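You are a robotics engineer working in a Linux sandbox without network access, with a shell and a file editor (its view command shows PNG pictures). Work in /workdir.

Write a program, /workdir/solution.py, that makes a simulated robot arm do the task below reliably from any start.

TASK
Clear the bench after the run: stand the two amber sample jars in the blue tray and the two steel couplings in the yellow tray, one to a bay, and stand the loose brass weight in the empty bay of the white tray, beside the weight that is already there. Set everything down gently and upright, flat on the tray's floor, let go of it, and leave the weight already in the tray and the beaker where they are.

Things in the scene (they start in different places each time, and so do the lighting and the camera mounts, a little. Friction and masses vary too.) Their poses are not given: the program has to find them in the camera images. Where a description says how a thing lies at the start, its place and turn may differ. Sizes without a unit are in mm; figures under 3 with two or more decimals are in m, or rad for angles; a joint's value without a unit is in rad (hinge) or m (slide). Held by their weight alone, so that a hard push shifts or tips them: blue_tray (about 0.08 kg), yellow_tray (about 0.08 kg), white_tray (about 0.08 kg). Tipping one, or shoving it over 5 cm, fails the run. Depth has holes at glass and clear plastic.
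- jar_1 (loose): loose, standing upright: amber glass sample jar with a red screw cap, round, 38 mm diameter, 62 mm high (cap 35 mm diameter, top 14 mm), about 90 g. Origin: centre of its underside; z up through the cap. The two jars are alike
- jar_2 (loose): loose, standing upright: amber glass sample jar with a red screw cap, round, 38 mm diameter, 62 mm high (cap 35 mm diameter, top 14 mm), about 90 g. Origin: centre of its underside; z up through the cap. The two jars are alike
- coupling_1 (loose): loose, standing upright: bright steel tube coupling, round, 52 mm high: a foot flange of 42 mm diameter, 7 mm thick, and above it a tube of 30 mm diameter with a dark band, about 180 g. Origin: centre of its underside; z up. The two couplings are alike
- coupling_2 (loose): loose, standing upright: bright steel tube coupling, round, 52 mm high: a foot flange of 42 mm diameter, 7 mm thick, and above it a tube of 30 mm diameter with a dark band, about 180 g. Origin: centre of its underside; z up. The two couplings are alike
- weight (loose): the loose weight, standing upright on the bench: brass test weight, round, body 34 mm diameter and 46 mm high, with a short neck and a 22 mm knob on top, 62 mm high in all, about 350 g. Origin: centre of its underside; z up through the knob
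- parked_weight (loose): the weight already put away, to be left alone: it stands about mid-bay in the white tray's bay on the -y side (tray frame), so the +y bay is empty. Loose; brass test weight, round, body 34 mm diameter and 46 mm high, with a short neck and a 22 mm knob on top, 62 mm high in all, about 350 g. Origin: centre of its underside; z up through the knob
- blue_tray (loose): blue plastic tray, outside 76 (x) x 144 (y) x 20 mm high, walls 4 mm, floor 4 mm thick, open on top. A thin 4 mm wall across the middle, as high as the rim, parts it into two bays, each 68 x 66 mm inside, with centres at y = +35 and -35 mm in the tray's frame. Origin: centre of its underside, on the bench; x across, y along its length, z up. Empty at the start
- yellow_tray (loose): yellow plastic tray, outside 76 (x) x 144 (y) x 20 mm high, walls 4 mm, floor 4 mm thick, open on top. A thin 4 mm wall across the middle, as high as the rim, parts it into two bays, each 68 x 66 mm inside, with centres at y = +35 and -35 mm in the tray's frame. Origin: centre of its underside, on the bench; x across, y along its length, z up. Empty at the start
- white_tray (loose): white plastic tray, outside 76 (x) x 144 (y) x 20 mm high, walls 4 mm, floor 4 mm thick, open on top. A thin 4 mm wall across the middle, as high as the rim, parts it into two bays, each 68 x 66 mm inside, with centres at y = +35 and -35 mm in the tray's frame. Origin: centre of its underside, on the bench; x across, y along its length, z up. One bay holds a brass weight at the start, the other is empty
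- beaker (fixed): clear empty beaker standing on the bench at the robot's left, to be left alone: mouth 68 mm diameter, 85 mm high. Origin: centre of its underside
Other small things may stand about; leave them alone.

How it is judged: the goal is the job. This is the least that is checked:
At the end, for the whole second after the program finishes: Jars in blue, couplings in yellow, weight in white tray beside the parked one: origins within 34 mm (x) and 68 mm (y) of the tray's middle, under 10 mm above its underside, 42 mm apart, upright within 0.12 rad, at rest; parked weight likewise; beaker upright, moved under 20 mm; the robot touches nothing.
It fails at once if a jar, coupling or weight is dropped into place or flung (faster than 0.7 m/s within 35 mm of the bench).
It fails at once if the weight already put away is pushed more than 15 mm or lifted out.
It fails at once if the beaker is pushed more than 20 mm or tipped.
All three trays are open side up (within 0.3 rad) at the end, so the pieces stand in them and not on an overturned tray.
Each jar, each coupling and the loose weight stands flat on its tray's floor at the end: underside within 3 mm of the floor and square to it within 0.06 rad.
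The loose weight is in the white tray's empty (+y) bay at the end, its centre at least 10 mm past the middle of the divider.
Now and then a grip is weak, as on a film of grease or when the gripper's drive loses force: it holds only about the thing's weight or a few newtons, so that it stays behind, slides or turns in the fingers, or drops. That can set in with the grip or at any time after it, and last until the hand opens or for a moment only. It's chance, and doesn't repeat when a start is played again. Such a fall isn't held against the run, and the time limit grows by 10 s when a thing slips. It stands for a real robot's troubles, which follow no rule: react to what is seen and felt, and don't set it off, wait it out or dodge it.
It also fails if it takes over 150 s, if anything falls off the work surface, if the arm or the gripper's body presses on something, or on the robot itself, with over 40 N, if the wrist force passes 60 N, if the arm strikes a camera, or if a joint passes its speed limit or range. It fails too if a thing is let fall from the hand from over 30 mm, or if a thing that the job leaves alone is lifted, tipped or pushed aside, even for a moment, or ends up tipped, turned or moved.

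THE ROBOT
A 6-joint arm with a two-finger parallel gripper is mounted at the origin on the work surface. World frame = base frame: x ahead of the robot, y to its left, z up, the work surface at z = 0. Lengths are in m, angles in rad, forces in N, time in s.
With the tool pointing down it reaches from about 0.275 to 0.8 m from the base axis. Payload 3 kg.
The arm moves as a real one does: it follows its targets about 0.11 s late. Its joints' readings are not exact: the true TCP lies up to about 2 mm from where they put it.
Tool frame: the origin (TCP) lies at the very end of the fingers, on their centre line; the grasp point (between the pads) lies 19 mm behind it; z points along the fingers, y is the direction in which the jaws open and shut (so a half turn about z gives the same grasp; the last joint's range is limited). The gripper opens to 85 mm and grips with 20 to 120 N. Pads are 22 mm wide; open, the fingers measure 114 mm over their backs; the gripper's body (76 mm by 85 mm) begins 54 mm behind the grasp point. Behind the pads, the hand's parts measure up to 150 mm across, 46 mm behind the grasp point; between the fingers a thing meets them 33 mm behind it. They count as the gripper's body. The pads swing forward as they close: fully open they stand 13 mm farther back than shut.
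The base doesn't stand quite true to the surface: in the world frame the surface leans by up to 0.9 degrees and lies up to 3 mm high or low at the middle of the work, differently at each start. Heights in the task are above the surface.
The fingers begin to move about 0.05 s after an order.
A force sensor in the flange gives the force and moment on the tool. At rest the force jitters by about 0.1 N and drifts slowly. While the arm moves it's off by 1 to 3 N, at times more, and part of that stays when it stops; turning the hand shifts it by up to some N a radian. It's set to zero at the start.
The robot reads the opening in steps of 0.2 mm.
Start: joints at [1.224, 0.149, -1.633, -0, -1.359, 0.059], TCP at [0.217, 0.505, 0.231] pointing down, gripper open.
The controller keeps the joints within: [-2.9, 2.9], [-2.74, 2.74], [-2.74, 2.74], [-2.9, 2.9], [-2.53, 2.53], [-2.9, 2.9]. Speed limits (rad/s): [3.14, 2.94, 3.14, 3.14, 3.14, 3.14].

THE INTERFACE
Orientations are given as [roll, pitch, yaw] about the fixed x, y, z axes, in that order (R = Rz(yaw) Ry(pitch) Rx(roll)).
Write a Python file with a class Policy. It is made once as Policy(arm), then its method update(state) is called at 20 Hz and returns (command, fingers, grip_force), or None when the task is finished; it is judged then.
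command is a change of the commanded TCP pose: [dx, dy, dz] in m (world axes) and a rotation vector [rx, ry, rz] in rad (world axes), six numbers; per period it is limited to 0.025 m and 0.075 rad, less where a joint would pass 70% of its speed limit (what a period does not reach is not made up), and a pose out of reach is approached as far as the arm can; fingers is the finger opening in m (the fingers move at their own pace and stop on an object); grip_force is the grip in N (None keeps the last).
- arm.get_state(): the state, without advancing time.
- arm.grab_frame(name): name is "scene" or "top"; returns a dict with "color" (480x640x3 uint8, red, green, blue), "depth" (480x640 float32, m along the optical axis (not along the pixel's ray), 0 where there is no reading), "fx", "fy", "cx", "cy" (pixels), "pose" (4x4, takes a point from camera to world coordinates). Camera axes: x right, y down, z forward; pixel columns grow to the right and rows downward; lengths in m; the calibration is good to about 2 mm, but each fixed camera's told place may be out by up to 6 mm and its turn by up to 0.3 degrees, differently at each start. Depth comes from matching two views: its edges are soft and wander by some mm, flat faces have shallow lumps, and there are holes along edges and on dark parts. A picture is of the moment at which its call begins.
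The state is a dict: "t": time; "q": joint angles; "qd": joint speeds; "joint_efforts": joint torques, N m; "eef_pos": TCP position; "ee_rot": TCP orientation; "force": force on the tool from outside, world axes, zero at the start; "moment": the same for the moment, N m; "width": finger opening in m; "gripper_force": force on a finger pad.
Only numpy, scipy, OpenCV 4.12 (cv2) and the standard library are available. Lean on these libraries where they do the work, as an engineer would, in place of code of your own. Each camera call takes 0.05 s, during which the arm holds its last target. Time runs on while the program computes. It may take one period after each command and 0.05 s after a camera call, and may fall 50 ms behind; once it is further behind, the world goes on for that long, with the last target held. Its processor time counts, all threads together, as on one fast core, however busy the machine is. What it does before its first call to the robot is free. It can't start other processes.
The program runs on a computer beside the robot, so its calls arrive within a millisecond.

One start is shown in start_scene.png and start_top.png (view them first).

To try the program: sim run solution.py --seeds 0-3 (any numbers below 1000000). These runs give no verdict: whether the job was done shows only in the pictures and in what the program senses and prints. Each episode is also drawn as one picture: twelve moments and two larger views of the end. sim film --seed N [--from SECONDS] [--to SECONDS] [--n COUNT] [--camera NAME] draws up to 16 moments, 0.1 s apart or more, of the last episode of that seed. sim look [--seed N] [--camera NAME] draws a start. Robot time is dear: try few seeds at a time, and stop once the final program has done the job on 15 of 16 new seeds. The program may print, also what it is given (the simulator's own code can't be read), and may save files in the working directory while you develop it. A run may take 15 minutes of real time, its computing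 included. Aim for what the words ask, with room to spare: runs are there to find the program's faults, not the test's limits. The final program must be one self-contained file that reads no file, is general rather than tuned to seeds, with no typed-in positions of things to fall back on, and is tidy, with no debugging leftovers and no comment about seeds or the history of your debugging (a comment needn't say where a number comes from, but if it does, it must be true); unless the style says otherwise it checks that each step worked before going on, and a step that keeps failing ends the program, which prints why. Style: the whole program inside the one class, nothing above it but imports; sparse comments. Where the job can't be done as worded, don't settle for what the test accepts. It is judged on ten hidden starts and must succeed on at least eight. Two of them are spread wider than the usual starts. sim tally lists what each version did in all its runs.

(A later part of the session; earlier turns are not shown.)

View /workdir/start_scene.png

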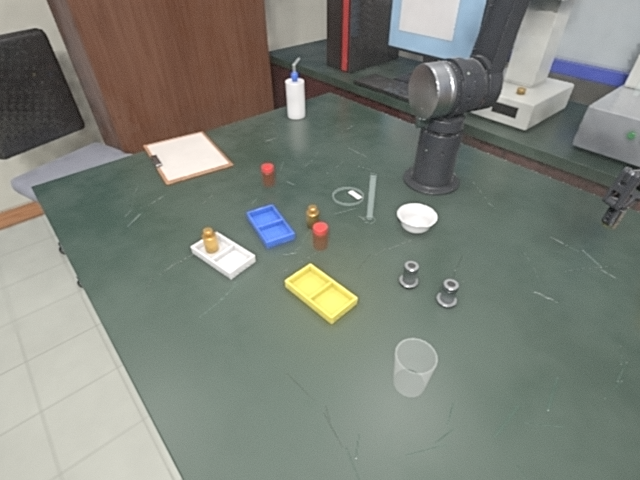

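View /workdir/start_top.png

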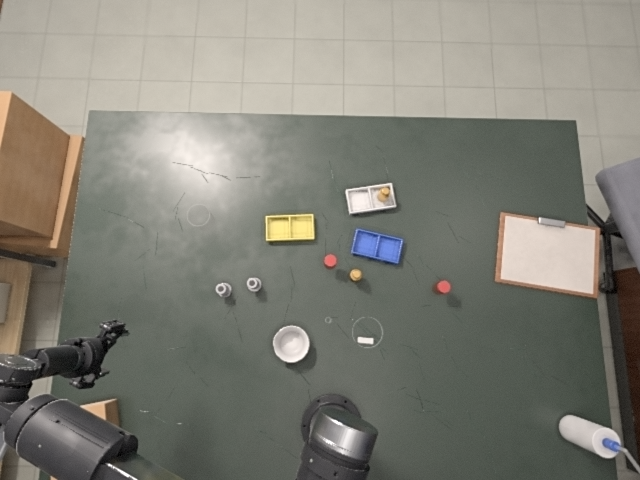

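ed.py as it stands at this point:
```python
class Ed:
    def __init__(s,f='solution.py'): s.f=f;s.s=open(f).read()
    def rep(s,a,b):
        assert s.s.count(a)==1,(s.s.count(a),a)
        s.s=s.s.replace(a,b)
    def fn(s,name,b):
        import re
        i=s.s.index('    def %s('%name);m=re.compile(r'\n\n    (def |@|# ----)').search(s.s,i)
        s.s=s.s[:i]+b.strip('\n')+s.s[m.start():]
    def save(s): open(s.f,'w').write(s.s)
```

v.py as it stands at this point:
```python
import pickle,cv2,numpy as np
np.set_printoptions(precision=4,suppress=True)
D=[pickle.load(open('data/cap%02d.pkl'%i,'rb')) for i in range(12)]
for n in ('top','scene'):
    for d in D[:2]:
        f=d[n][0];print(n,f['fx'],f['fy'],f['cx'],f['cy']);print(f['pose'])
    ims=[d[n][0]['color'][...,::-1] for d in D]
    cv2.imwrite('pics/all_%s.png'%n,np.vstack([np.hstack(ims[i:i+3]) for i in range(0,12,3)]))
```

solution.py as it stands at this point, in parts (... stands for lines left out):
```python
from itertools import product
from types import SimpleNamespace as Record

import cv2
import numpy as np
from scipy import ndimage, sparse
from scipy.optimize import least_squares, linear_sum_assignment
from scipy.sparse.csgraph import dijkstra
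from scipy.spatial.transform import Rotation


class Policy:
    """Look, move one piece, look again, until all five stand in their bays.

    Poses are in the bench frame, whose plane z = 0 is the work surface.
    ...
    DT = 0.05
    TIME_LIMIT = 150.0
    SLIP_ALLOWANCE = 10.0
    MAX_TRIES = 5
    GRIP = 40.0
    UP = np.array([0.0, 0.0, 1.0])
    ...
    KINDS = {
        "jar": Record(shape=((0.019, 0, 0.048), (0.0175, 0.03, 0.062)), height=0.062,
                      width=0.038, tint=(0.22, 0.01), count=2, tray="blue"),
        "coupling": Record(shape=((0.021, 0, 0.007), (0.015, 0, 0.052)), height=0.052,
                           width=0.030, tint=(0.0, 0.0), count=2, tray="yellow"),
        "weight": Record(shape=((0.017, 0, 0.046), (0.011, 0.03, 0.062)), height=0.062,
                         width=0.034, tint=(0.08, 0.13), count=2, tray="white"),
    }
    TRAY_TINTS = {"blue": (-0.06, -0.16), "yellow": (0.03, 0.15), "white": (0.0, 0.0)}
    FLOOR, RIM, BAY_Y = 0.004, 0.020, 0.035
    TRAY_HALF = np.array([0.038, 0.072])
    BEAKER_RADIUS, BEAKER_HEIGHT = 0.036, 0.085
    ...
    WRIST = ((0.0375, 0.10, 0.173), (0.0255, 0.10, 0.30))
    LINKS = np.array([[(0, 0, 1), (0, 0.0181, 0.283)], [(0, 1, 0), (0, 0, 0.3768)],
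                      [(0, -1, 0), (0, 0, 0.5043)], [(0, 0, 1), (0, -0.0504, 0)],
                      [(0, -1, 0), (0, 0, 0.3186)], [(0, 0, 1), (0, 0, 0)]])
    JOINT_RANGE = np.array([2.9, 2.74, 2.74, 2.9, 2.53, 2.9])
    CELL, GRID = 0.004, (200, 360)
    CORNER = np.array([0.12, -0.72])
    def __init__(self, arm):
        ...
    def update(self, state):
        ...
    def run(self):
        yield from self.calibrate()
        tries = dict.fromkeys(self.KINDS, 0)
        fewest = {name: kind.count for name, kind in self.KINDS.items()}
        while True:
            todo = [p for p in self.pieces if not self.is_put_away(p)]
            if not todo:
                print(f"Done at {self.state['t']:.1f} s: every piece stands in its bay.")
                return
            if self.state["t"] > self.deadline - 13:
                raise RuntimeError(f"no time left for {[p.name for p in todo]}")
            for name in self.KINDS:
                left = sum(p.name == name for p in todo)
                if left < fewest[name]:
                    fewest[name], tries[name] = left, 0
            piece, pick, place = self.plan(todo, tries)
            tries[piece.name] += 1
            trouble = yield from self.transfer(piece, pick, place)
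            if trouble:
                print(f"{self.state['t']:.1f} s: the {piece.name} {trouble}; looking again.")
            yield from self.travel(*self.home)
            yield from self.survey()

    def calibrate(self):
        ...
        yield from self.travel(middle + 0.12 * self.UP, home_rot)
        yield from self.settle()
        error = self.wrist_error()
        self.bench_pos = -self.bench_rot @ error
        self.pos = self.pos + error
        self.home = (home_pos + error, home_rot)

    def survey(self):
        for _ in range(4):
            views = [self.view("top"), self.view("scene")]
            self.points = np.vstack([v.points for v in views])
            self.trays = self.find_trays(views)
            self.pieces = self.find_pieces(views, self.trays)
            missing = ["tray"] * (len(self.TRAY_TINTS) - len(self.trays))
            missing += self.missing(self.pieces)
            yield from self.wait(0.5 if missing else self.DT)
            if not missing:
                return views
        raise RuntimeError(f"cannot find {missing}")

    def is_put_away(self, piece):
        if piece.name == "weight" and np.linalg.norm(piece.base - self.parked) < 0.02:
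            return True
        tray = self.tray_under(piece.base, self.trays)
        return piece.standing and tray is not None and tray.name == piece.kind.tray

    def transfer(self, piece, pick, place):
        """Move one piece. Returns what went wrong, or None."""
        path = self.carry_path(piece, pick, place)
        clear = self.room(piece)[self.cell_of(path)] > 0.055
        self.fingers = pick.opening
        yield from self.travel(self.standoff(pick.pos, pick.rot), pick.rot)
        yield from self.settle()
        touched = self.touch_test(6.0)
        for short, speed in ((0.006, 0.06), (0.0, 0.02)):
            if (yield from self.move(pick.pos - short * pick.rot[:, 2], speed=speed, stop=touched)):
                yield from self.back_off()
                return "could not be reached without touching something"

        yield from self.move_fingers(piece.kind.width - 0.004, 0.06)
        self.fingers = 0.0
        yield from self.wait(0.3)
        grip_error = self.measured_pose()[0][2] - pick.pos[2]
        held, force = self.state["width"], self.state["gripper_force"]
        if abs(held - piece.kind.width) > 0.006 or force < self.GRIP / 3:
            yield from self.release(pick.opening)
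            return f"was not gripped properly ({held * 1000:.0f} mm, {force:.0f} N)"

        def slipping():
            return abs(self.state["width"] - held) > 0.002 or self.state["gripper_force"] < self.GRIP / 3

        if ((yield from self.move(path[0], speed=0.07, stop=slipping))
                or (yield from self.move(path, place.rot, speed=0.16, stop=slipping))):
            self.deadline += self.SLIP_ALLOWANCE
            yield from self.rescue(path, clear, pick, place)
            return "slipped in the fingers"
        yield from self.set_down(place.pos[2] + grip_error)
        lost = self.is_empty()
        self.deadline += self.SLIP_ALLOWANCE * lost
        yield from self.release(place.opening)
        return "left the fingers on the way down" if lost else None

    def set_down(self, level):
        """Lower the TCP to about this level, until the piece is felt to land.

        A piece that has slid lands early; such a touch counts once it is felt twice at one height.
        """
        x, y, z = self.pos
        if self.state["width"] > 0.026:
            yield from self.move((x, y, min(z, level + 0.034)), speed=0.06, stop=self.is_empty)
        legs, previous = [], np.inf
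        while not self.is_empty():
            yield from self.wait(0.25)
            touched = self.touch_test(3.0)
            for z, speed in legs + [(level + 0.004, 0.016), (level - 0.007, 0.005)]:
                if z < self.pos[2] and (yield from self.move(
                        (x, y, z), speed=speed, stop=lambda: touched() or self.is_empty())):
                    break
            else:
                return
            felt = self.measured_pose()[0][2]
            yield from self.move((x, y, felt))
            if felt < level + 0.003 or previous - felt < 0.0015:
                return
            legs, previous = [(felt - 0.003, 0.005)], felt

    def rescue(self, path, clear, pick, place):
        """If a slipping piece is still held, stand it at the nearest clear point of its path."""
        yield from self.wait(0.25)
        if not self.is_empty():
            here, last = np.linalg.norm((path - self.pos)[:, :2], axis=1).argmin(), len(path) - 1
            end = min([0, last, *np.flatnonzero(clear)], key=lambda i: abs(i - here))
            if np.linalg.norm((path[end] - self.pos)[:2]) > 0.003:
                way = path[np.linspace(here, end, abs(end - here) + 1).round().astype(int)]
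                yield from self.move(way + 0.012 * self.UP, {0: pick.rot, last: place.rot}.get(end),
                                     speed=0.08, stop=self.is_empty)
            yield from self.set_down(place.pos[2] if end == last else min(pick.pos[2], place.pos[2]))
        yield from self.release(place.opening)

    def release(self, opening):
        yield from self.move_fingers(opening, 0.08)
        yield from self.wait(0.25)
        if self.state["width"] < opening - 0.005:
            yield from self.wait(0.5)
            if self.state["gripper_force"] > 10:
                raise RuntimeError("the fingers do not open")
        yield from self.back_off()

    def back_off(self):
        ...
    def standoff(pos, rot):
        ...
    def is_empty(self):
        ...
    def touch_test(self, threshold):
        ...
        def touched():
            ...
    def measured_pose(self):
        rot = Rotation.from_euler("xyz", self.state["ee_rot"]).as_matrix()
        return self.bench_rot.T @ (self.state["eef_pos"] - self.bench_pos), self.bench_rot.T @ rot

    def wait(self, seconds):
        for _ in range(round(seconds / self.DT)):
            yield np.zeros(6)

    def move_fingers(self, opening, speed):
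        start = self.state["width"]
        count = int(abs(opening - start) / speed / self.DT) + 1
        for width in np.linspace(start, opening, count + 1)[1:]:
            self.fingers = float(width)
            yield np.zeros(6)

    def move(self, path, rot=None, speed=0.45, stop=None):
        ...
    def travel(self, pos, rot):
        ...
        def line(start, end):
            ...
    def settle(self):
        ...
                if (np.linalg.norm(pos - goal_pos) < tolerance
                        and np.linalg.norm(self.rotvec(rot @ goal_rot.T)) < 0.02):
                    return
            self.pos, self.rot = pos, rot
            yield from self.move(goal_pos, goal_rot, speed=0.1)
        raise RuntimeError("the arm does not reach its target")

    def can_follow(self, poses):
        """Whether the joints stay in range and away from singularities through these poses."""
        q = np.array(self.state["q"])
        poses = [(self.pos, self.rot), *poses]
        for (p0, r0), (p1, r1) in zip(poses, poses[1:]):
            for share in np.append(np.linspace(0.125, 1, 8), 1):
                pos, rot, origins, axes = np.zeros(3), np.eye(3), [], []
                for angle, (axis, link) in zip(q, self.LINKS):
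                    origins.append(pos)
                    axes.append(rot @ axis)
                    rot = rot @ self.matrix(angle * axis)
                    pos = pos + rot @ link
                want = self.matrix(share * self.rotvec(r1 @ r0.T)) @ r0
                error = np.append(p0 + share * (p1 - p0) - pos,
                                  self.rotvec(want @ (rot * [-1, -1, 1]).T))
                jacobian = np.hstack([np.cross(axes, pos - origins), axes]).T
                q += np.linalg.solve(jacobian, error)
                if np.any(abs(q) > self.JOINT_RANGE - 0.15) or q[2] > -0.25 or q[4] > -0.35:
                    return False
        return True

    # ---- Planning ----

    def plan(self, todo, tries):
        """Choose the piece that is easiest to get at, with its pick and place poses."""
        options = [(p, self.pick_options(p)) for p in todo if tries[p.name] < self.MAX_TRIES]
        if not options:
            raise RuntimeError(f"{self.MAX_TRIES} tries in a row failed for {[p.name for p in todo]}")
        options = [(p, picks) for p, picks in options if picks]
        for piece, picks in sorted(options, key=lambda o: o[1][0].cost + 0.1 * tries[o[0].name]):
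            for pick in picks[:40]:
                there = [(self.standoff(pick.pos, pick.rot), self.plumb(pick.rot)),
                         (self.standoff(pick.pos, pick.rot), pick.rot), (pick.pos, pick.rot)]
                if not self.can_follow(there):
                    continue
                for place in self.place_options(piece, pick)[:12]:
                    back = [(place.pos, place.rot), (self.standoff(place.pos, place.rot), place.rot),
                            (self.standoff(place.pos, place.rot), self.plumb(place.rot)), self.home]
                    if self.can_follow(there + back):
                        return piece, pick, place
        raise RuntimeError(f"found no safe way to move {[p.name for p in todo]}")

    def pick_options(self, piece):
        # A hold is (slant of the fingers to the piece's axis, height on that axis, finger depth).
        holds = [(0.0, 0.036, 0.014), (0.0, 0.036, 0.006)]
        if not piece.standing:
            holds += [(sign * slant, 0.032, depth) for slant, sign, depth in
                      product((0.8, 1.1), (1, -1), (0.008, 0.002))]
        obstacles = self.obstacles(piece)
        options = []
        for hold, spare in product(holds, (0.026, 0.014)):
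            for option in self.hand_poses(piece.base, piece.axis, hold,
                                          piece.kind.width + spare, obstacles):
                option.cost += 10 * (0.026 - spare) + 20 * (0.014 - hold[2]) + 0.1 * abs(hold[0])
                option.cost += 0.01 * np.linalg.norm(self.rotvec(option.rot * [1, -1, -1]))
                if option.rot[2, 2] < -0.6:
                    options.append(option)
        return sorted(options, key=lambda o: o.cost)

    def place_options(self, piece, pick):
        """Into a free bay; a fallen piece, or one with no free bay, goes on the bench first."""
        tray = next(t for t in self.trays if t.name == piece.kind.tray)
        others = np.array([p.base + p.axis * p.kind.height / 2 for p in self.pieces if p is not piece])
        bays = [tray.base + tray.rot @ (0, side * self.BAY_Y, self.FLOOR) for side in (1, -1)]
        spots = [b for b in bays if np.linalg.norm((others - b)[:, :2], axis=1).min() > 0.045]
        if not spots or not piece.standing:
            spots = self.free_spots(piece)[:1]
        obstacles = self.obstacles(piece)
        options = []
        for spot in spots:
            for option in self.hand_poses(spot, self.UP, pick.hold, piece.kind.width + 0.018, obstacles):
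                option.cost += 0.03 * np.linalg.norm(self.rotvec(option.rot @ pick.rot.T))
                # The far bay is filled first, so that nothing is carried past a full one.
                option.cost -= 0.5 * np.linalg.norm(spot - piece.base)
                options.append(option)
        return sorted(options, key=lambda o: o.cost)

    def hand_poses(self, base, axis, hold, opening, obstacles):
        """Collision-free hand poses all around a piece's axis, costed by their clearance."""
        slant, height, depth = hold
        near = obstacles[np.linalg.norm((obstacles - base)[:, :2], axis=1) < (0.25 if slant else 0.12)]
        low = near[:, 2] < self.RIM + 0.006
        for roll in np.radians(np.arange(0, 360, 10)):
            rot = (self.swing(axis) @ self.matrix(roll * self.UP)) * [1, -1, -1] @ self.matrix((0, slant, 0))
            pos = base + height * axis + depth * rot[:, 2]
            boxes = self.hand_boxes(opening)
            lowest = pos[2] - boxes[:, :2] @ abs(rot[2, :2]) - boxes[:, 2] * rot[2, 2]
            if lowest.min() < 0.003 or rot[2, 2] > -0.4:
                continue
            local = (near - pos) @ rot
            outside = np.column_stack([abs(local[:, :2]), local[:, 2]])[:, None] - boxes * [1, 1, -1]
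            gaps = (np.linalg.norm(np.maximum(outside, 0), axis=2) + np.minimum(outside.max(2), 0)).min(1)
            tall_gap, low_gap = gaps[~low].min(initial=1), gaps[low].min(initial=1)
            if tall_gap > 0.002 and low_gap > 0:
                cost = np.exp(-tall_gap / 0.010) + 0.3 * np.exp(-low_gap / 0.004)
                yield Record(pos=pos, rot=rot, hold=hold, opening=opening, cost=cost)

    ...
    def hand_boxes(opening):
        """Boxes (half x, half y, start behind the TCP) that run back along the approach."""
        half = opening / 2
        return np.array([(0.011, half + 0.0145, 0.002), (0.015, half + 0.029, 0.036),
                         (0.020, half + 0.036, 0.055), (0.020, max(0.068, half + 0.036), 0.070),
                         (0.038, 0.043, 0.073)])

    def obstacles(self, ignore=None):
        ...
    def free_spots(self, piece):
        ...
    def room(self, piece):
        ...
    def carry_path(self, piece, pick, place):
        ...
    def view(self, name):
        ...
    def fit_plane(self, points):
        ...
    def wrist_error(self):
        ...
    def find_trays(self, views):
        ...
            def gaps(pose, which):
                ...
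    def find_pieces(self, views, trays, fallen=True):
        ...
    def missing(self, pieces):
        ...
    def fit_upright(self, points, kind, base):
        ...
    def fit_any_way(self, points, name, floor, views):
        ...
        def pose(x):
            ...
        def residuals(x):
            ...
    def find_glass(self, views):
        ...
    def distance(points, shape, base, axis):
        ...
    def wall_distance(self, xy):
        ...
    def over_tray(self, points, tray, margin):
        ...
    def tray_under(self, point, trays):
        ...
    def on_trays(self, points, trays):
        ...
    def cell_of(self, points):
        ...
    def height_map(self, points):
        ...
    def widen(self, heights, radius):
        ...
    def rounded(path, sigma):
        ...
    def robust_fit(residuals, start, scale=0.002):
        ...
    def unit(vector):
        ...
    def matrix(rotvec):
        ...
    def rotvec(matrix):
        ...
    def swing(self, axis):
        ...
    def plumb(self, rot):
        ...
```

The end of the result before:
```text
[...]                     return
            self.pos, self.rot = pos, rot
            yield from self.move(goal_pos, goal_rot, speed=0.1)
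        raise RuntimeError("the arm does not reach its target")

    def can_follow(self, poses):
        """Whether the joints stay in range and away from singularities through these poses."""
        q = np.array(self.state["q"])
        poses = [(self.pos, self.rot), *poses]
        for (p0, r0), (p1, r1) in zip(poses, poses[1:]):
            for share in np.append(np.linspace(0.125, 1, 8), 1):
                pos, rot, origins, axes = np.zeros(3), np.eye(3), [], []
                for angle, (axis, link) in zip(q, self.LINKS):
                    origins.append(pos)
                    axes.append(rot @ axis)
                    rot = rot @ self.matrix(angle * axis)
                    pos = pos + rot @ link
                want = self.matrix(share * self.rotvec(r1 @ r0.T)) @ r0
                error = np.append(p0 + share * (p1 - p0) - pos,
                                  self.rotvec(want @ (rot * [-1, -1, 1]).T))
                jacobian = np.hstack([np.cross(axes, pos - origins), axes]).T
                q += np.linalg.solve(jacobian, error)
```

```bash
cd /workdir; python3 - <<'E'
from ed import Ed
e=Ed()
e.fn('can_follow','''
    def can_follow(self, poses, obstacles):
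        """Whether the arm gets through these poses clear of limits, singularities and things."""
        q = np.array(self.state["q"])
        poses = [(self.pos, self.rot), *poses]
        for (p0, r0), (p1, r1) in zip(poses, poses[1:]):
            turn = self.rotvec(r1 @ r0.T)
            for share in np.append(np.linspace(0.125, 1, 8), 1):
                pos, rot, origins, axes = self.kinematics(q)
                if rot[2, 2] > -0.9:
                    # A tilted hand brings the wrist and its motor down among the things.
                    balls = np.array([*(pos - back * rot[:, 2] for back in (0.11, 0.16, 0.22, 0.27)),
                                      origins[4], origins[3], origins[4] - 0.10 * axes[4]])
                    gaps = np.minimum(obstacles.query(balls)[0], balls[:, 2])
                    if np.any(gaps < (0.048, 0.05, 0.05, 0.05, 0.07, 0.08, 0.075)):
                        return False
                error = np.append(p0 + share * (p1 - p0) - pos,
                                  self.rotvec(self.matrix(share * turn) @ r0 @ rot.T))
                q += np.linalg.solve(np.hstack([np.cross(axes, pos - origins), axes]).T, error)
                if np.any(abs(q) > self.JOINT_RANGE - 0.1) or q[2] > -0.25 or q[4] > -0.35:
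                    return False
        return True

    def kinematics(self, q):
        pos, rot, origins, axes = np.zeros(3), np.eye(3), [], []
        for angle, (axis, link) in zip(q, self.LINKS):
            origins.append(pos)
            axes.append(rot @ axis)
            rot = rot @ self.matrix(angle * axis)
            pos = pos + rot @ link
        return pos, rot * [-1, -1, 1], origins, axes
''')
e.fn('plan','''
    def plan(self, todo, tries):
        """Choose the piece that is easiest to get at, with its pick and place poses."""
        options = [(p, self.pick_options(p)) for p in todo if tries[p.name] < self.MAX_TRIES]
        if not options:
            raise RuntimeError(f"{self.MAX_TRIES} tries in a row failed for {[p.name for p in todo]}")
        options = [(p, picks) for p, picks in options if picks]
        for piece, picks in sorted(options, key=lambda o: o[1][0].cost + 0.1 * tries[o[0].name]):
            obstacles = KDTree(self.obstacles(piece))
            for pick in picks[:60]:
                there = self.approach(pick)
                if not self.can_follow(there, obstacles):
                    continue
                for place in self.place_options(piece, pick)[:24]:
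                    carry = [(end.pos + 0.035 * self.UP, end.rot) for end in (pick, place)]
                    if self.can_follow(there + carry + self.approach(place)[::-1] + [self.home], obstacles):
                        return piece, pick, place
        raise RuntimeError(f"found no safe way to move {[p.name for p in todo]}")

    def approach(self, pose):
        standoff = self.standoff(pose.pos, pose.rot)
        return [(standoff, self.plumb(pose.rot)), (standoff, pose.rot), (pose.pos, pose.rot)]
''')
e.rep("from scipy.spatial.transform","from scipy.spatial import KDTree\nfrom scipy.spatial.transform")
e.rep("def set_down(self, level):","def set_down(self, level, slide):")
e.rep("A piece that has slid lands early; such a touch counts once it is felt twice at one height.","It may land up to `slide` early; an early touch counts once it is felt twice at one height.")
e.rep("""        if self.state["width"] > 0.026:
            yield from self.move((x, y, min(z, level + 0.034)), speed=0.06, stop=self.is_empty)
""","""        yield from self.move((x, y, min(z, level + slide)), speed=0.06, stop=self.is_empty)
""")
e.rep("place.pos[2] + grip_error)","place.pos[2] + grip_error, 0.032)")
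e.rep("min(pick.pos[2], place.pos[2]))","min(pick.pos[2], place.pos[2]), 0.042)")
e.fn('survey','''
    def survey(self):
        for _ in range(3):
            views = [self.view("top"), self.view("scene")]
            self.points = np.vstack([v.points for v in views])
            self.trays = self.find_trays(views)
            self.pieces = self.find_pieces(views, self.trays)
            yield from self.wait(self.DT)
            if len(self.trays) == len(self.TRAY_TINTS) and not self.missing(self.pieces):
                break
        if len(self.trays) < len(self.TRAY_TINTS):
            raise RuntimeError("cannot find all three trays")
        return views
''')
e.rep("""            if not todo:
""","""            if not todo and self.missing(self.pieces):
                raise RuntimeError(f"cannot find {self.missing(self.pieces)}")
            if not todo:
""")
e.save()
E
cat > slip.py <<'E'

Logged=Policy
class Policy(Logged):
    k=0;tgt=None
    def transfer(s,piece,pick,place):
        s.hit=getattr(s,'hit',set())
        s.tgt=None if piece.name in s.hit or len(s.hit)>=2 else place.pos;s.nm=piece.name
        return (yield from super().transfer(piece,pick,place))
    def update(s,st):
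        r=super().update(st)
        if r is None: return r
        if s.fingers==0 and s.tgt is not None and np.linalg.norm((s.measured_pose()[0]-s.tgt)[:2])<(.05,.068)[len(s.hit)]:
            s.hit.add(s.nm);s.tgt=None;s.k=3;s.w=st['width']+.003;print('   inject',st['t'])
        if s.k: s.k-=1;return r[0],s.w,20
        return r
E
rm -f data/run*; cat solution.py wrap.py slip.py > dev_slip.py; sim run dev_slip.py --seeds 12-14
```

```text
seed 12: ran (78.73 s, 7.63 s of it while the program computed)
  peaks (forces smoothed over 0.04 s; joint_speed as a share of its limit): {'wrist_N': 18.97, 'joint_speed': 0.42}
  printed:
    wrist [0.5 3.9 4.1] bench z mid 2.7766787126172674
    3.3 jar [534.  159.4   0. ] -> [650.7 258.3  26. ] (0.0, 0.036, 0.014) cost 0.00
       inject 10.0333
       down dz 47.8 F 0.2 w 0.2
    11.7 s: the jar slipped in the fingers; looking again.
       look 1 seen-target [-25.2  11.7] misfit [1.3 1.6 1.6 1.7 1.9 0.9] trayshift [2.2 0.4 0.1] [('jar', array([625.4, 270. ,  22.2]), array([ 97.7, -21.2,   0. ]))]
    14.4 weight [568.5  -2.2   0. ] -> [ 649.5 -125.9   26. ] (0.0, 0.036, 0.014) cost 0.00
       inject 21.2167
       down dz 58.7 F 4.2 w 6.7
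    22.8 s: the weight slipped in the fingers; looking again.
       look 2 seen-target [-14.8  22.2] misfit [1.3 1.7 1.8 1.8 0.7 1.1] trayshift [0.  2.3 0.8] [('jar', array([625.4, 269.9,  22.2]), array([ 97.9, -20.4,  -0. ])), ('weight', array([ 634.7, -103.6,   20.7]), array([ 56.4, -82.6,  -2.1]))]
    26.5 coupling [483.6 -78.1   0. ] -> [712.8  73.4  26. ] (0.0, 0.036, 0.014) cost 0.01
       down dz -1.0 F 6.0 w 29.0
       look 3 seen-target [-0.5  0.6] misfit [1.2 1.6 1.8 2.1 0.7 1.1] trayshift [1.9 0.4 0.9] [('jar', array([625.3, 271. ,  23.8]), array([ 97.1, -23.7,  -2.9])), ('weight', array([ 636.2, -103.5,   20.1]), array([ 53.5, -84.5,  -0.5]))]
    43.3 coupling [386.8 361.3   0. ] -> [698.6   4.7  26. ] (0.0, 0.036, 0.014) cost 0.03
       down dz -1.2 F 5.4 w 29.2
       look 4 seen-target [0.1 1.2] misfit [1.3 1.4 1.7 1.9 0.7 1.3] trayshift [2.2 1.1 0.4] [('jar', array([625.7, 269.9,  22.1]), array([ 97.8, -20.6,  -0. ])), ('weight', array([ 634.3, -103.5,   20. ]), array([ 56.9, -82.2,  -0. ]))]
    60.3 jar [ 534.  -183.1    0. ] -> [640.  189.3  26. ] (0.0, 0.036, 0.014) cost 0.00
       down dz -0.5 F 5.5 w 36.5
       look 5 seen-target [-0.1  0. ] misfit [1.2 1.3 1.5 1.7 0.7 1.2] trayshift [2.2 1.3 0.5] [('jar', array([625. , 270.3,  22.3]), array([ 97.7, -21.5,   0.2])), ('weight', array([ 636. , -103.7,   20.1]), array([ 55.7, -83. ,  -0. ]))]
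    Stopped at 77.3 s: found no safe way to move ['jar', 'weight']
    data/run_741939.pkl
seed 13: ran (95.78 s, 6.33 s of it while the program computed)
  peaks (forces smoothed over 0.04 s; joint_speed as a share of its limit): {'wrist_N': 23.01, 'joint_speed': 0.56}
  printed:
    wrist [-5.3  1.5 -1.7] bench z mid -1.0389532987851071
    3.4 jar [340.6 249.1   0. ] -> [616.9 171.5  26. ] (0.0, 0.036, 0.014) cost 0.00
       inject 10.8583
       down dz 51.5 F 0.0 w 0.2
    12.6 s: the jar slipped in the fingers; looking again.
       look 1 seen-target [-24.2  -1.9] misfit [1.5 1.6 1.6 1.7 2.  0.9] trayshift [0.1 4.1 0.1] [('jar', array([592.7, 169.6,  21.4]), array([100.,  -2.,  -0.]))]
    15.3 weight [ 503.1 -363.6    0. ] -> [ 550.  -204.7   26. ] (0.0, 0.036, 0.014) cost 0.01
       inject 23.1833
       down dz 36.8 F 26.6 w 18.8
    28.4 s: the weight slipped in the fingers; looking again.
       look 2 seen-target [ 10.9 -67.9] misfit [1.3 1.4 1.6 1.9 1.9 0.9] trayshift [0.3 4.2 0.4] [('jar', array([593.2, 169.5,  21.4]), array([100. ,  -1.2,  -0. ]))]
    32.0 coupling [438.7 -53.    0. ] -> [580.9  43.2  26. ] (0.0, 0.036, 0.014) cost 0.01
       down dz -0.7 F 5.0 w 29.2
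       look 3 seen-target [-0.4  1.1] misfit [1.3 1.4 1.6 1.8 1.9 0.9] trayshift [4.4 0.2 0.3] [('jar', array([593.3, 169.1,  21.2]), array([100. ,  -0.3,  -0. ]))]
    48.2 coupling [ 478.8 -126.2    0. ] -> [562.7 -24.8  26. ] (0.0, 0.036, 0.014) cost 0.00
       down dz -0.2 F 7.4 w 29.2
       look 4 seen-target [-0.4 -1.3] misfit [1.2 1.2 1.7 1.9 2.3 0.8] trayshift [4.2 0.4 0.5] [('jar', array([592.7, 169.3,  21.7]), array([100. ,  -0.5,  -0. ]))]
    63.2 jar [434.5 160.8   0. ] -> [627.5 240.4  26. ] (0.0, 0.036, 0.014) cost 0.00
       down dz -0.6 F 5.6 w 36.5
       look 5 seen-target [ 0.3 -1.3] misfit [1.2 1.3 1.6 1.8 1.9 0.9] trayshift [4.  0.1 0.6] [('jar', array([593.3, 170.1,  21.1]), array([100. ,  -1.2,  -0. ]))]
    78.0 weight [ 458.2 -282.5    0. ] -> [ 550.2 -204.8   26. ] (0.0, 0.036, 0.014) cost 0.00
       down dz -0.2 F 7.1 w 32.5
       look 6 seen-target [-1.4 -0.4] misfit [1.2 1.3 1.3 1.8 1.8 0.9] trayshift [4.  0.1 0.3] [('jar', array([592.7, 171.4,  21.4]), array([99.9, -5.2, -0. ]))]
    Stopped at 94.4 s: found no safe way to move ['jar']
    data/run_108141.pkl
seed 14: ran (149.15 s, 12.3 s of it while the program computed)
  peaks (forces smoothed over 0.04 s; joint_speed as a share of its limit): {'wrist_N': 23.62, 'joint_speed': 0.47}
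  printed:
    wrist [-2.4  3.8  3.7] bench z mid 0.18235554148163802
    3.3 coupling [ 368.9 -351.9    0. ] -> [669.5 267.1  26. ] (0.0, 0.036, 0.014) cost 0.00
       inject 13.8667
       down dz 48.5 F 0.1 w 0.2
    15.4 s: the coupling slipped in the fingers; looking again.
       look 1 seen-target [12.6 -1.6] misfit [1.4 1.4 1.5 1.7 1.8 0.6] trayshift [0.1 4.9 0.2] [('coupling', array([682.1, 265.6,  23.7]), array([-1. , 96.1, 27.5]))]
    18.9 jar [502.8 -42.5   0. ] -> [600.6  57.   26. ] (0.0, 0.036, 0.014) cost 0.00
       inject 25.4833
       down dz 32.6 F 25.0 w 32.0
    30.8 s: the jar slipped in the fingers; looking again.
       look 2 seen-target [-100.2  -78.8] misfit [1.2 1.4 1.7 1.8 1.8 0.7] trayshift [4.7 0.4 0.3] [('coupling', array([681.9, 265.7,  23.8]), array([ 1.1, 96.4, 26.6]))]
    34.6 weight [471.7 247.8   0. ] -> [ 635.5 -159.4   26. ] (0.0, 0.036, 0.014) cost 0.02
       down dz 0.5 F 6.7 w 32.5
       look 3 seen-target [3.6 0.7] misfit [1.3 1.6 1.8 1.8 2.  0.7] trayshift [0.4 5.  0.4] [('coupling', array([681.6, 265.8,  24. ]), array([ 0.8, 96.6, 25.7]))]
    52.9 jar [547.3 222.8   0. ] -> [613.2 -12.   26. ] (0.0, 0.036, 0.014) cost 0.00
       down dz 2.0 F 7.7 w 36.3
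       look 4 seen-target [-0.3  1.1] misfit [1.3 1.6 1.8 2.  2.1 0.8] trayshift [4.9 0.4 0.6] [('coupling', array([682.1, 265.2,  23.8]), array([-0.3, 96.4, 26.4]))]
    68.8 jar [499.9 -21.8   0. ] -> [600.2  56.9  26. ] (0.0, 0.036, 0.014) cost 0.00
       down dz -0.2 F 6.6 w 36.5
       look 5 seen-target [0.2 1.9] misfit [1.3 1.5 1.6 1.7 1.9 0.8] trayshift [5.1 0.3 0.3] [('coupling', array([681.4, 265.2,  23.8]), array([ 2.1, 96.5, 26.1]))]
    85.0 coupling [ 410.6 -151.1    0. ] -> [676.6 202.6  26. ] (0.0, 0.036, 0.014) cost 0.00
    91.5 s: the coupling was not gripped properly (31 mm, 5 N); looking again.
       look 6 seen-target [ 5.  62.9] misfit [1.3 1.5 1.7 1.7 1.9 0.8] trayshift [4.6 0.3 0.5] [('coupling', array([681.6, 265.5,  23.5]), array([ 1.2, 96.5, 26.3]))]
    95.4 coupling [ 409.7 -151.6    0. ] -> [676.5 202.1  26. ] (0.0, 0.036, 0.014) cost 0.00
       down dz -1.0 F 5.5 w 29.2
       look 7 seen-target [ 2.1 -0.2] misfit [1.2 1.3 1.5 1.7 1.8 0.7] trayshift [4.7 0.3 0.6] [('coupling', array([681.2, 265.7,  23.7]), array([ 1.4, 96.2, 27.2]))]
    113.4 coupling [681.2 265.7  23.7] -> [564.6 241.5  28.4] (1.1, 0.032, 0.008) cost 0.35
       down dz 1.9 F 3.6 w 28.8
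       look 8 seen-target [-4.7 -3.6] misfit [1.1 1.2 1.2 1.5 1.7 1.8] trayshift [4.5 0.2 0.3] []
    132.9 coupling [559.9 237.8   0. ] -> [669.1 271.6  26. ] (0.0, 0.036, 0.014) cost 0.00
       down dz -0.1 F 5.5 w 29.2
       look 9 seen-target [0.9 1. ] misfit [1.  1.2 1.3 1.7 1.8 2. ] trayshift [0.2 4.4 0.4] []
    Done at 147.8 s: every piece stands in its bay.
    data/run_891756.pkl
seed 12 drawn, picture: /workdir/pics/film_36_12.png
seed 13 drawn, picture: /workdir/pics/film_36_13.png
seed 14 drawn, picture: /workdir/pics/film_36_14.png
3 run
```

```bash
cd /workdir; python3 - <<'E'
from ed import Ed
e=Ed()
e.fn('pick_options','''
    def pick_options(self, piece):
        # A hold is (slant of the fingers to the piece's axis, height on that axis, finger depth).
        # Slanted holds stand a fallen piece up; square ones only lift it out of a tight place.
        holds = [(0.0, 0.036, 0.014), (0.0, 0.036, 0.006)]
        if not piece.standing:
            holds += product((0.8, -0.8, 1.1, -1.1), [0.032], (0.008, 0.002))
            holds += product((self.SQUARE, -self.SQUARE), [0.028], (0.010, 0.006, 0.003, 0.001, -0.001, -0.003))
        obstacles = self.obstacles(piece)
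        options = []
        for hold, spare in product(holds, (0.026, 0.014)):
            square = abs(hold[0]) == self.SQUARE
            for option in self.hand_poses(piece.base, piece.axis, hold, piece.kind.width + spare,
                                          obstacles, 0.5 if square else 0.93):
                option.cost += 10 * (0.026 - spare) + 30 * (0.014 - hold[2]) + 0.1 * abs(hold[0]) + square
                option.cost += 0.01 * np.linalg.norm(self.rotvec(option.rot * [1, -1, -1]))
                options.append(option)
        return sorted(options, key=lambda o: o.cost)
''')
e.fn('place_options','''
    def place_options(self, piece, pick):
        """Into a free bay; a fallen piece, or one with no free bay, goes on the bench first."""
        tray = next(t for t in self.trays if t.name == piece.kind.tray)
        others = np.array([p.base + p.axis * p.kind.height / 2 for p in self.pieces if p is not piece])
        bays = [tray.base + tray.rot @ (0, side * self.BAY_Y, self.FLOOR) for side in (1, -1)]
        spots = [b for b in bays if np.linalg.norm((others - b)[:, :2], axis=1).min() > 0.045]
        axis, max_tilt = self.UP, 1.15
        if not spots or not piece.standing:
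            spots = self.free_spots(piece)[:1]
        if abs(pick.hold[0]) == self.SQUARE:
            axis, max_tilt = self.unit(piece.base * [1, 1, 0]), 0.1
            spots = spots + piece.kind.shape[0][0] * self.UP
        obstacles = self.obstacles(piece)
        options = []
        for spot in spots:
            for option in self.hand_poses(spot, axis, pick.hold, piece.kind.width + 0.018, obstacles, max_tilt):
                option.cost += 0.03 * np.linalg.norm(self.rotvec(option.rot @ pick.rot.T))
                # The far bay is filled first, so that nothing is carried past a full one.
                option.cost -= 0.5 * np.linalg.norm(spot - piece.base)
                options.append(option)
        return sorted(options, key=lambda o: o.cost)
''')
e.rep("hold, opening, obstacles):","hold, opening, obstacles, max_tilt):")
e.rep("rot[2, 2] > -0.4:","-rot[2, 2] < np.cos(max_tilt):")
e.rep("half + 0.0145, 0.002)","half + 0.0145, 0.001)")
e.rep("    UP = np","    SQUARE = np.pi / 2\n    UP = np")
e.rep("""        yield from self.move_fingers(piece.kind.width - 0.004, 0.06)
        self.fingers = 0.0
        yield from self.wait(0.3)
""","""        yield from self.close(piece.kind.width)
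""")
e.rep("""    def set_down(""","""    def close(self, width):
        \"\"\"Close gently, giving way upward if the pads swing down onto something.\"\"\"
        rest = self.state["force"][2]
        for opening in [*np.arange(self.state["width"], width - 0.004, -0.003)[1:], *[0.0] * 7]:
            self.fingers = float(opening)
            yield from self.move(self.pos + 0.0004 * self.UP * (self.state["force"][2] - rest > 22))

    def set_down(""")
e.rep("""        yield from self.move_fingers(opening, 0.08)
        yield from self.wait(0.25)
""","""        for width in [*np.arange(self.state["width"], opening, 0.004)[1:], *[opening] * 6]:
            self.fingers = float(width)
            yield from self.wait(self.DT)
""")
i=e.s.index("    def move_fingers");j=e.s.index("    def move(");e.s=e.s[:i]+e.s[j:]
e.rep("for pick in picks[:60]:","for pick in picks:")
e.save()
E
cat > cov.py <<'E'
import pickle,sys,time,numpy as np,collections
exec(open('off.py').read().split('ims=[]')[0])
rng=np.random.default_rng(0);res=collections.Counter();T=[]
for i in range(12):
    d=pickle.load(open('data/cap%02d.pkl'%i,'rb'));p=P(Arm(d));p.state=d['state'];list(p.calibrate())
    todo=[q for q in p.pieces if not p.is_put_away(q)];paths=[]
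    for q in p.pieces: p.points=p.points[p.distance(p.points,q.kind.shape,q.base,q.axis)>.012]
    while todo:
        q,a,b=p.plan(todo,dict.fromkeys(p.KINDS,0));paths.append((q,p.carry_path(q,a,b)))
        q.base=b.pos*[1,1,0]+[0,0,.004];todo=[x for x in todo if x is not q]
    for q,path in paths*2:
        keep=q.base
        for _ in range(50):
            h=rng.uniform(0,6.28);z=-.13*(q.name=='coupling');q.axis=p.unit(np.array([np.cos(h),np.sin(h),z]))
            q.base=np.append(path[rng.integers(len(path)),:2]+rng.normal(0,.02,2),q.kind.shape[0][0])
            if p.tray_under(q.base,p.trays): q.base[2]+=.004
            if p.distance(p.obstacles(q),q.kind.shape,q.base,q.axis).min()>.002:break
        q.standing=False;t=time.process_time()
        try: _,a,b=p.plan([q],dict.fromkeys(p.KINDS,0));res[(round(abs(a.hold[0]),1),a.hold[2])]+=1
        except RuntimeError: res['fail']+=1;print(i,q.name,q.base,q.axis,p.distance(p.obstacles(q),q.kind.shape,q.base,q.axis).min(),len(p.pick_options(q)))
        T.append(time.process_time()-t);q.base=keep;q.axis=p.UP;q.standing=True
print(res,np.percentile(T,[50,90,97,100]))
E
OMP_NUM_THREADS=1 python3 cov.py
```

```bash
cd /workdir; rm -f data/run*; sed -i 's/piece.name in s.hit or len(s.hit)>=2/len(s.hit)>=1 or piece.name!=("weight" if s.parked[0]>.6 else "jar")/; s/(.05,.068)\[len(s.hit)\]/(.068 if s.nm=="weight" else .05)/' slip.py; cat solution.py wrap.py slip.py > dev_slip.py; sim run dev_slip.py --seeds 12-13
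```

```text
2 jar [0.367 0.179 0.019] [-0.943 -0.332 -0.   ] 0.04010260328191943 120
2 coupling [ 0.479 -0.039  0.021] [-0.989  0.071 -0.129] 0.0819450832909019 90
7 coupling [0.51  0.152 0.021] [-0.976 -0.174 -0.129] 0.02437612740284991 104
9 coupling [ 0.421 -0.065  0.021] [-0.989 -0.074 -0.129] 0.06222685083375128 84
10 weight [0.443 0.033 0.017] [-0.995  0.095 -0.   ] 0.08523185286857171 84
Counter({(1.1, 0.008): 43, (1.1, 0.002): 30, (0.8, 0.008): 24, (0.8, 0.002): 9, 'fail': 5, (1.6, 0.01): 4, (1.6, -0.001): 2, (1.6, 0.003): 1, (1.6, -0.003): 1, (1.6, 0.001): 1}) [0.166 0.217 1.092 1.347]
```

```text
seed 12: ran (142.74 s, 3.49 s of it while the program computed)
  peaks (forces smoothed over 0.04 s; joint_speed as a share of its limit): {'wrist_N': 18.61, 'joint_speed': 0.51}
  printed:
    wrist [0.7 3.9 4. ] bench z mid 2.8754910686633357
    3.3 jar [533.7 159.9   0. ] -> [650.6 258.2  26. ] (0.0, 0.036, 0.014) cost 0.00
       down dz -0.5 F 6.6 w 36.5
       look 1 seen-target [-1.1  0.3] misfit [1.2 1.4 1.5 1.7 1.8 1.9] trayshift [0.2 0.2 0.1] []
    17.3 weight [569.   -2.4   0. ] -> [ 649.3 -125.6   26. ] (0.0, 0.036, 0.014) cost 0.00
       down dz 30.8 F 6.0 w 19.2
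    25.9 s: the weight slipped in the fingers; looking again.
       look 2 seen-target [ -2.5 -69.7] misfit [1.1 1.4 1.4 1.7 1.7 2. ] trayshift [0.3 0.1 0.3] []
    28.2 jar [ 533.5 -182.6    0. ] -> [638.8 189.3  26. ] (0.0, 0.036, 0.014) cost 0.01
       down dz -0.9 F 3.2 w 37.0
       look 3 seen-target [-0.3 -0.9] misfit [1.3 1.3 1.5 1.5 1.8 1.9] trayshift [0.  0.5 0.3] []
    46.1 coupling [483.5 -78.3   0. ] -> [712.5  73.6  26. ] (0.0, 0.036, 0.014) cost 0.00
       down dz -1.0 F 5.5 w 29.0
       look 4 seen-target [-1.4 -0.6] misfit [1.1 1.2 1.5 1.5 1.6 1.8] trayshift [0.1 0.3 0.1] []
    61.8 coupling [387.1 361.6   0. ] -> [699.    4.8  26. ] (0.0, 0.036, 0.014) cost 0.03
       down dz -1.2 F 6.0 w 29.0
       look 5 seen-target [-1.   0.2] misfit [1.2 1.2 1.3 1.4 1.5 1.6] trayshift [0.3 0.2 0.3] []
    77.4 weight [566.4  -4.4   0. ] -> [ 649.6 -126.    26. ] (0.0, 0.036, 0.014) cost 0.00
       inject 83.8667
       down dz 58.4 F 3.2 w 6.3
    85.4 s: the weight slipped in the fingers; looking again.
       look 6 seen-target [-11.5  24.6] misfit [1.1 1.2 1.3 1.5 1.9 1.1] trayshift [0.2 1.  0.3] [('weight', array([ 638.1, -101.4,   20.6]), array([ 50.7, -86.2,  -2. ]))]
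    88.5 weight [ 638.1 -101.4   20.6] -> [603.7 -32.3  20. ] (1.5707963267948966, 0.028, -0.003) cost 1.87
       down dz -0.4 F 4.8 w 29.0
       look 7 seen-target [-27.7   4.4] misfit [1.2 1.3 1.4 1.6 2.  1.3] trayshift [0.9 0.2 0.5] [('weight', array([576. , -28. ,  16.7]), array([ 97.3, -22.9,  -2.1]))]
    105.2 weight [576.  -28.   16.7] -> [577.5 -27.1  31.1] (1.1, 0.032, 0.002) cost 0.84
       down dz -1.2 F 4.4 w 31.8
       look 8 seen-target [0.9 0.4] misfit [1.  1.3 1.4 1.6 1.7 2.2] trayshift [0.4 0.2 0.1] []
    126.7 weight [578.4 -26.7   0. ] -> [ 650.1 -125.7   26. ] (0.0, 0.036, 0.014) cost 0.00
       down dz -0.2 F 5.7 w 32.4
       look 9 seen-target [-0.8 -1.5] misfit [1.1 1.2 1.5 1.6 1.6 2. ] trayshift [0.4 0.2 0.3] []
    Done at 141.4 s: every piece stands in its bay.
    data/run_741939.pkl
seed 13: ran (80.15 s, 5.4 s of it while the program computed)
  peaks (forces smoothed over 0.04 s; joint_speed as a share of its limit): {'wrist_N': 21.98, 'joint_speed': 0.56}
  printed:
    wrist [-5.2  1.4 -1.9] bench z mid -0.8481552201205793
    3.4 jar [340.2 249.4   0. ] -> [616.8 171.5  26. ] (0.0, 0.036, 0.014) cost 0.00
       inject 10.85
       down dz 51.5 F 0.1 w 0.2
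    12.6 s: the jar slipped in the fingers; looking again.
       look 1 seen-target [-22.1  -2.6] misfit [1.4 1.7 1.8 1.8 1.8 0.8] trayshift [4.7 0.2 0.3] [('jar', array([594.6, 168.9,  21.5]), array([100.,  -0.,  -0.]))]
    15.3 weight [ 504.2 -364.     0. ] -> [ 550.3 -204.3   26. ] (0.0, 0.036, 0.014) cost 0.01
       down dz 0.0 F 7.4 w 32.5
       look 2 seen-target [-0.5  0.8] misfit [1.4 1.5 1.6 1.7 1.9 0.8] trayshift [0.2 4.7 0.5] [('jar', array([594.7, 169. ,  21. ]), array([100.,   0.,   0.]))]
    32.0 coupling [438.7 -52.6   0. ] -> [580.9  43.1  26. ] (0.0, 0.036, 0.014) cost 0.01
       down dz -0.5 F 6.5 w 29.2
       look 3 seen-target [0.2 1. ] misfit [1.2 1.5 1.8 1.9 2.  0.8] trayshift [4.5 0.1 0.4] [('jar', array([594.6, 169. ,  21.4]), array([100. ,   0.5,  -0. ]))]
    48.0 coupling [ 478.8 -125.3    0. ] -> [563.3 -24.6  26. ] (0.0, 0.036, 0.014) cost 0.01
       down dz -0.2 F 7.4 w 29.2
       look 4 seen-target [1.2 2.8] misfit [1.2 1.4 1.7 1.7 1.9 0.8] trayshift [4.4 0.6 0.3] [('jar', array([594.2, 169.1,  21.1]), array([100. ,   0.4,  -0. ]))]
    63.9 jar [434.  160.9   0. ] -> [627.4 240.3  26. ] (0.0, 0.036, 0.014) cost 0.00
       down dz -0.6 F 5.9 w 36.5
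       look 5 seen-target [ 0.2 -0.7] misfit [1.2 1.3 1.4 1.7 1.8 0.7] trayshift [4.4 0.8 0.9] [('jar', array([594.6, 169.2,  21.3]), array([100. ,   0.2,  -0. ]))]
    Stopped at 78.7 s: found no safe way to move ['jar']
    data/run_108141.pkl
seed 12 drawn, picture: /workdir/pics/film_38_12.png
seed 13 drawn, picture: /workdir/pics/film_38_13.png
2 run
```

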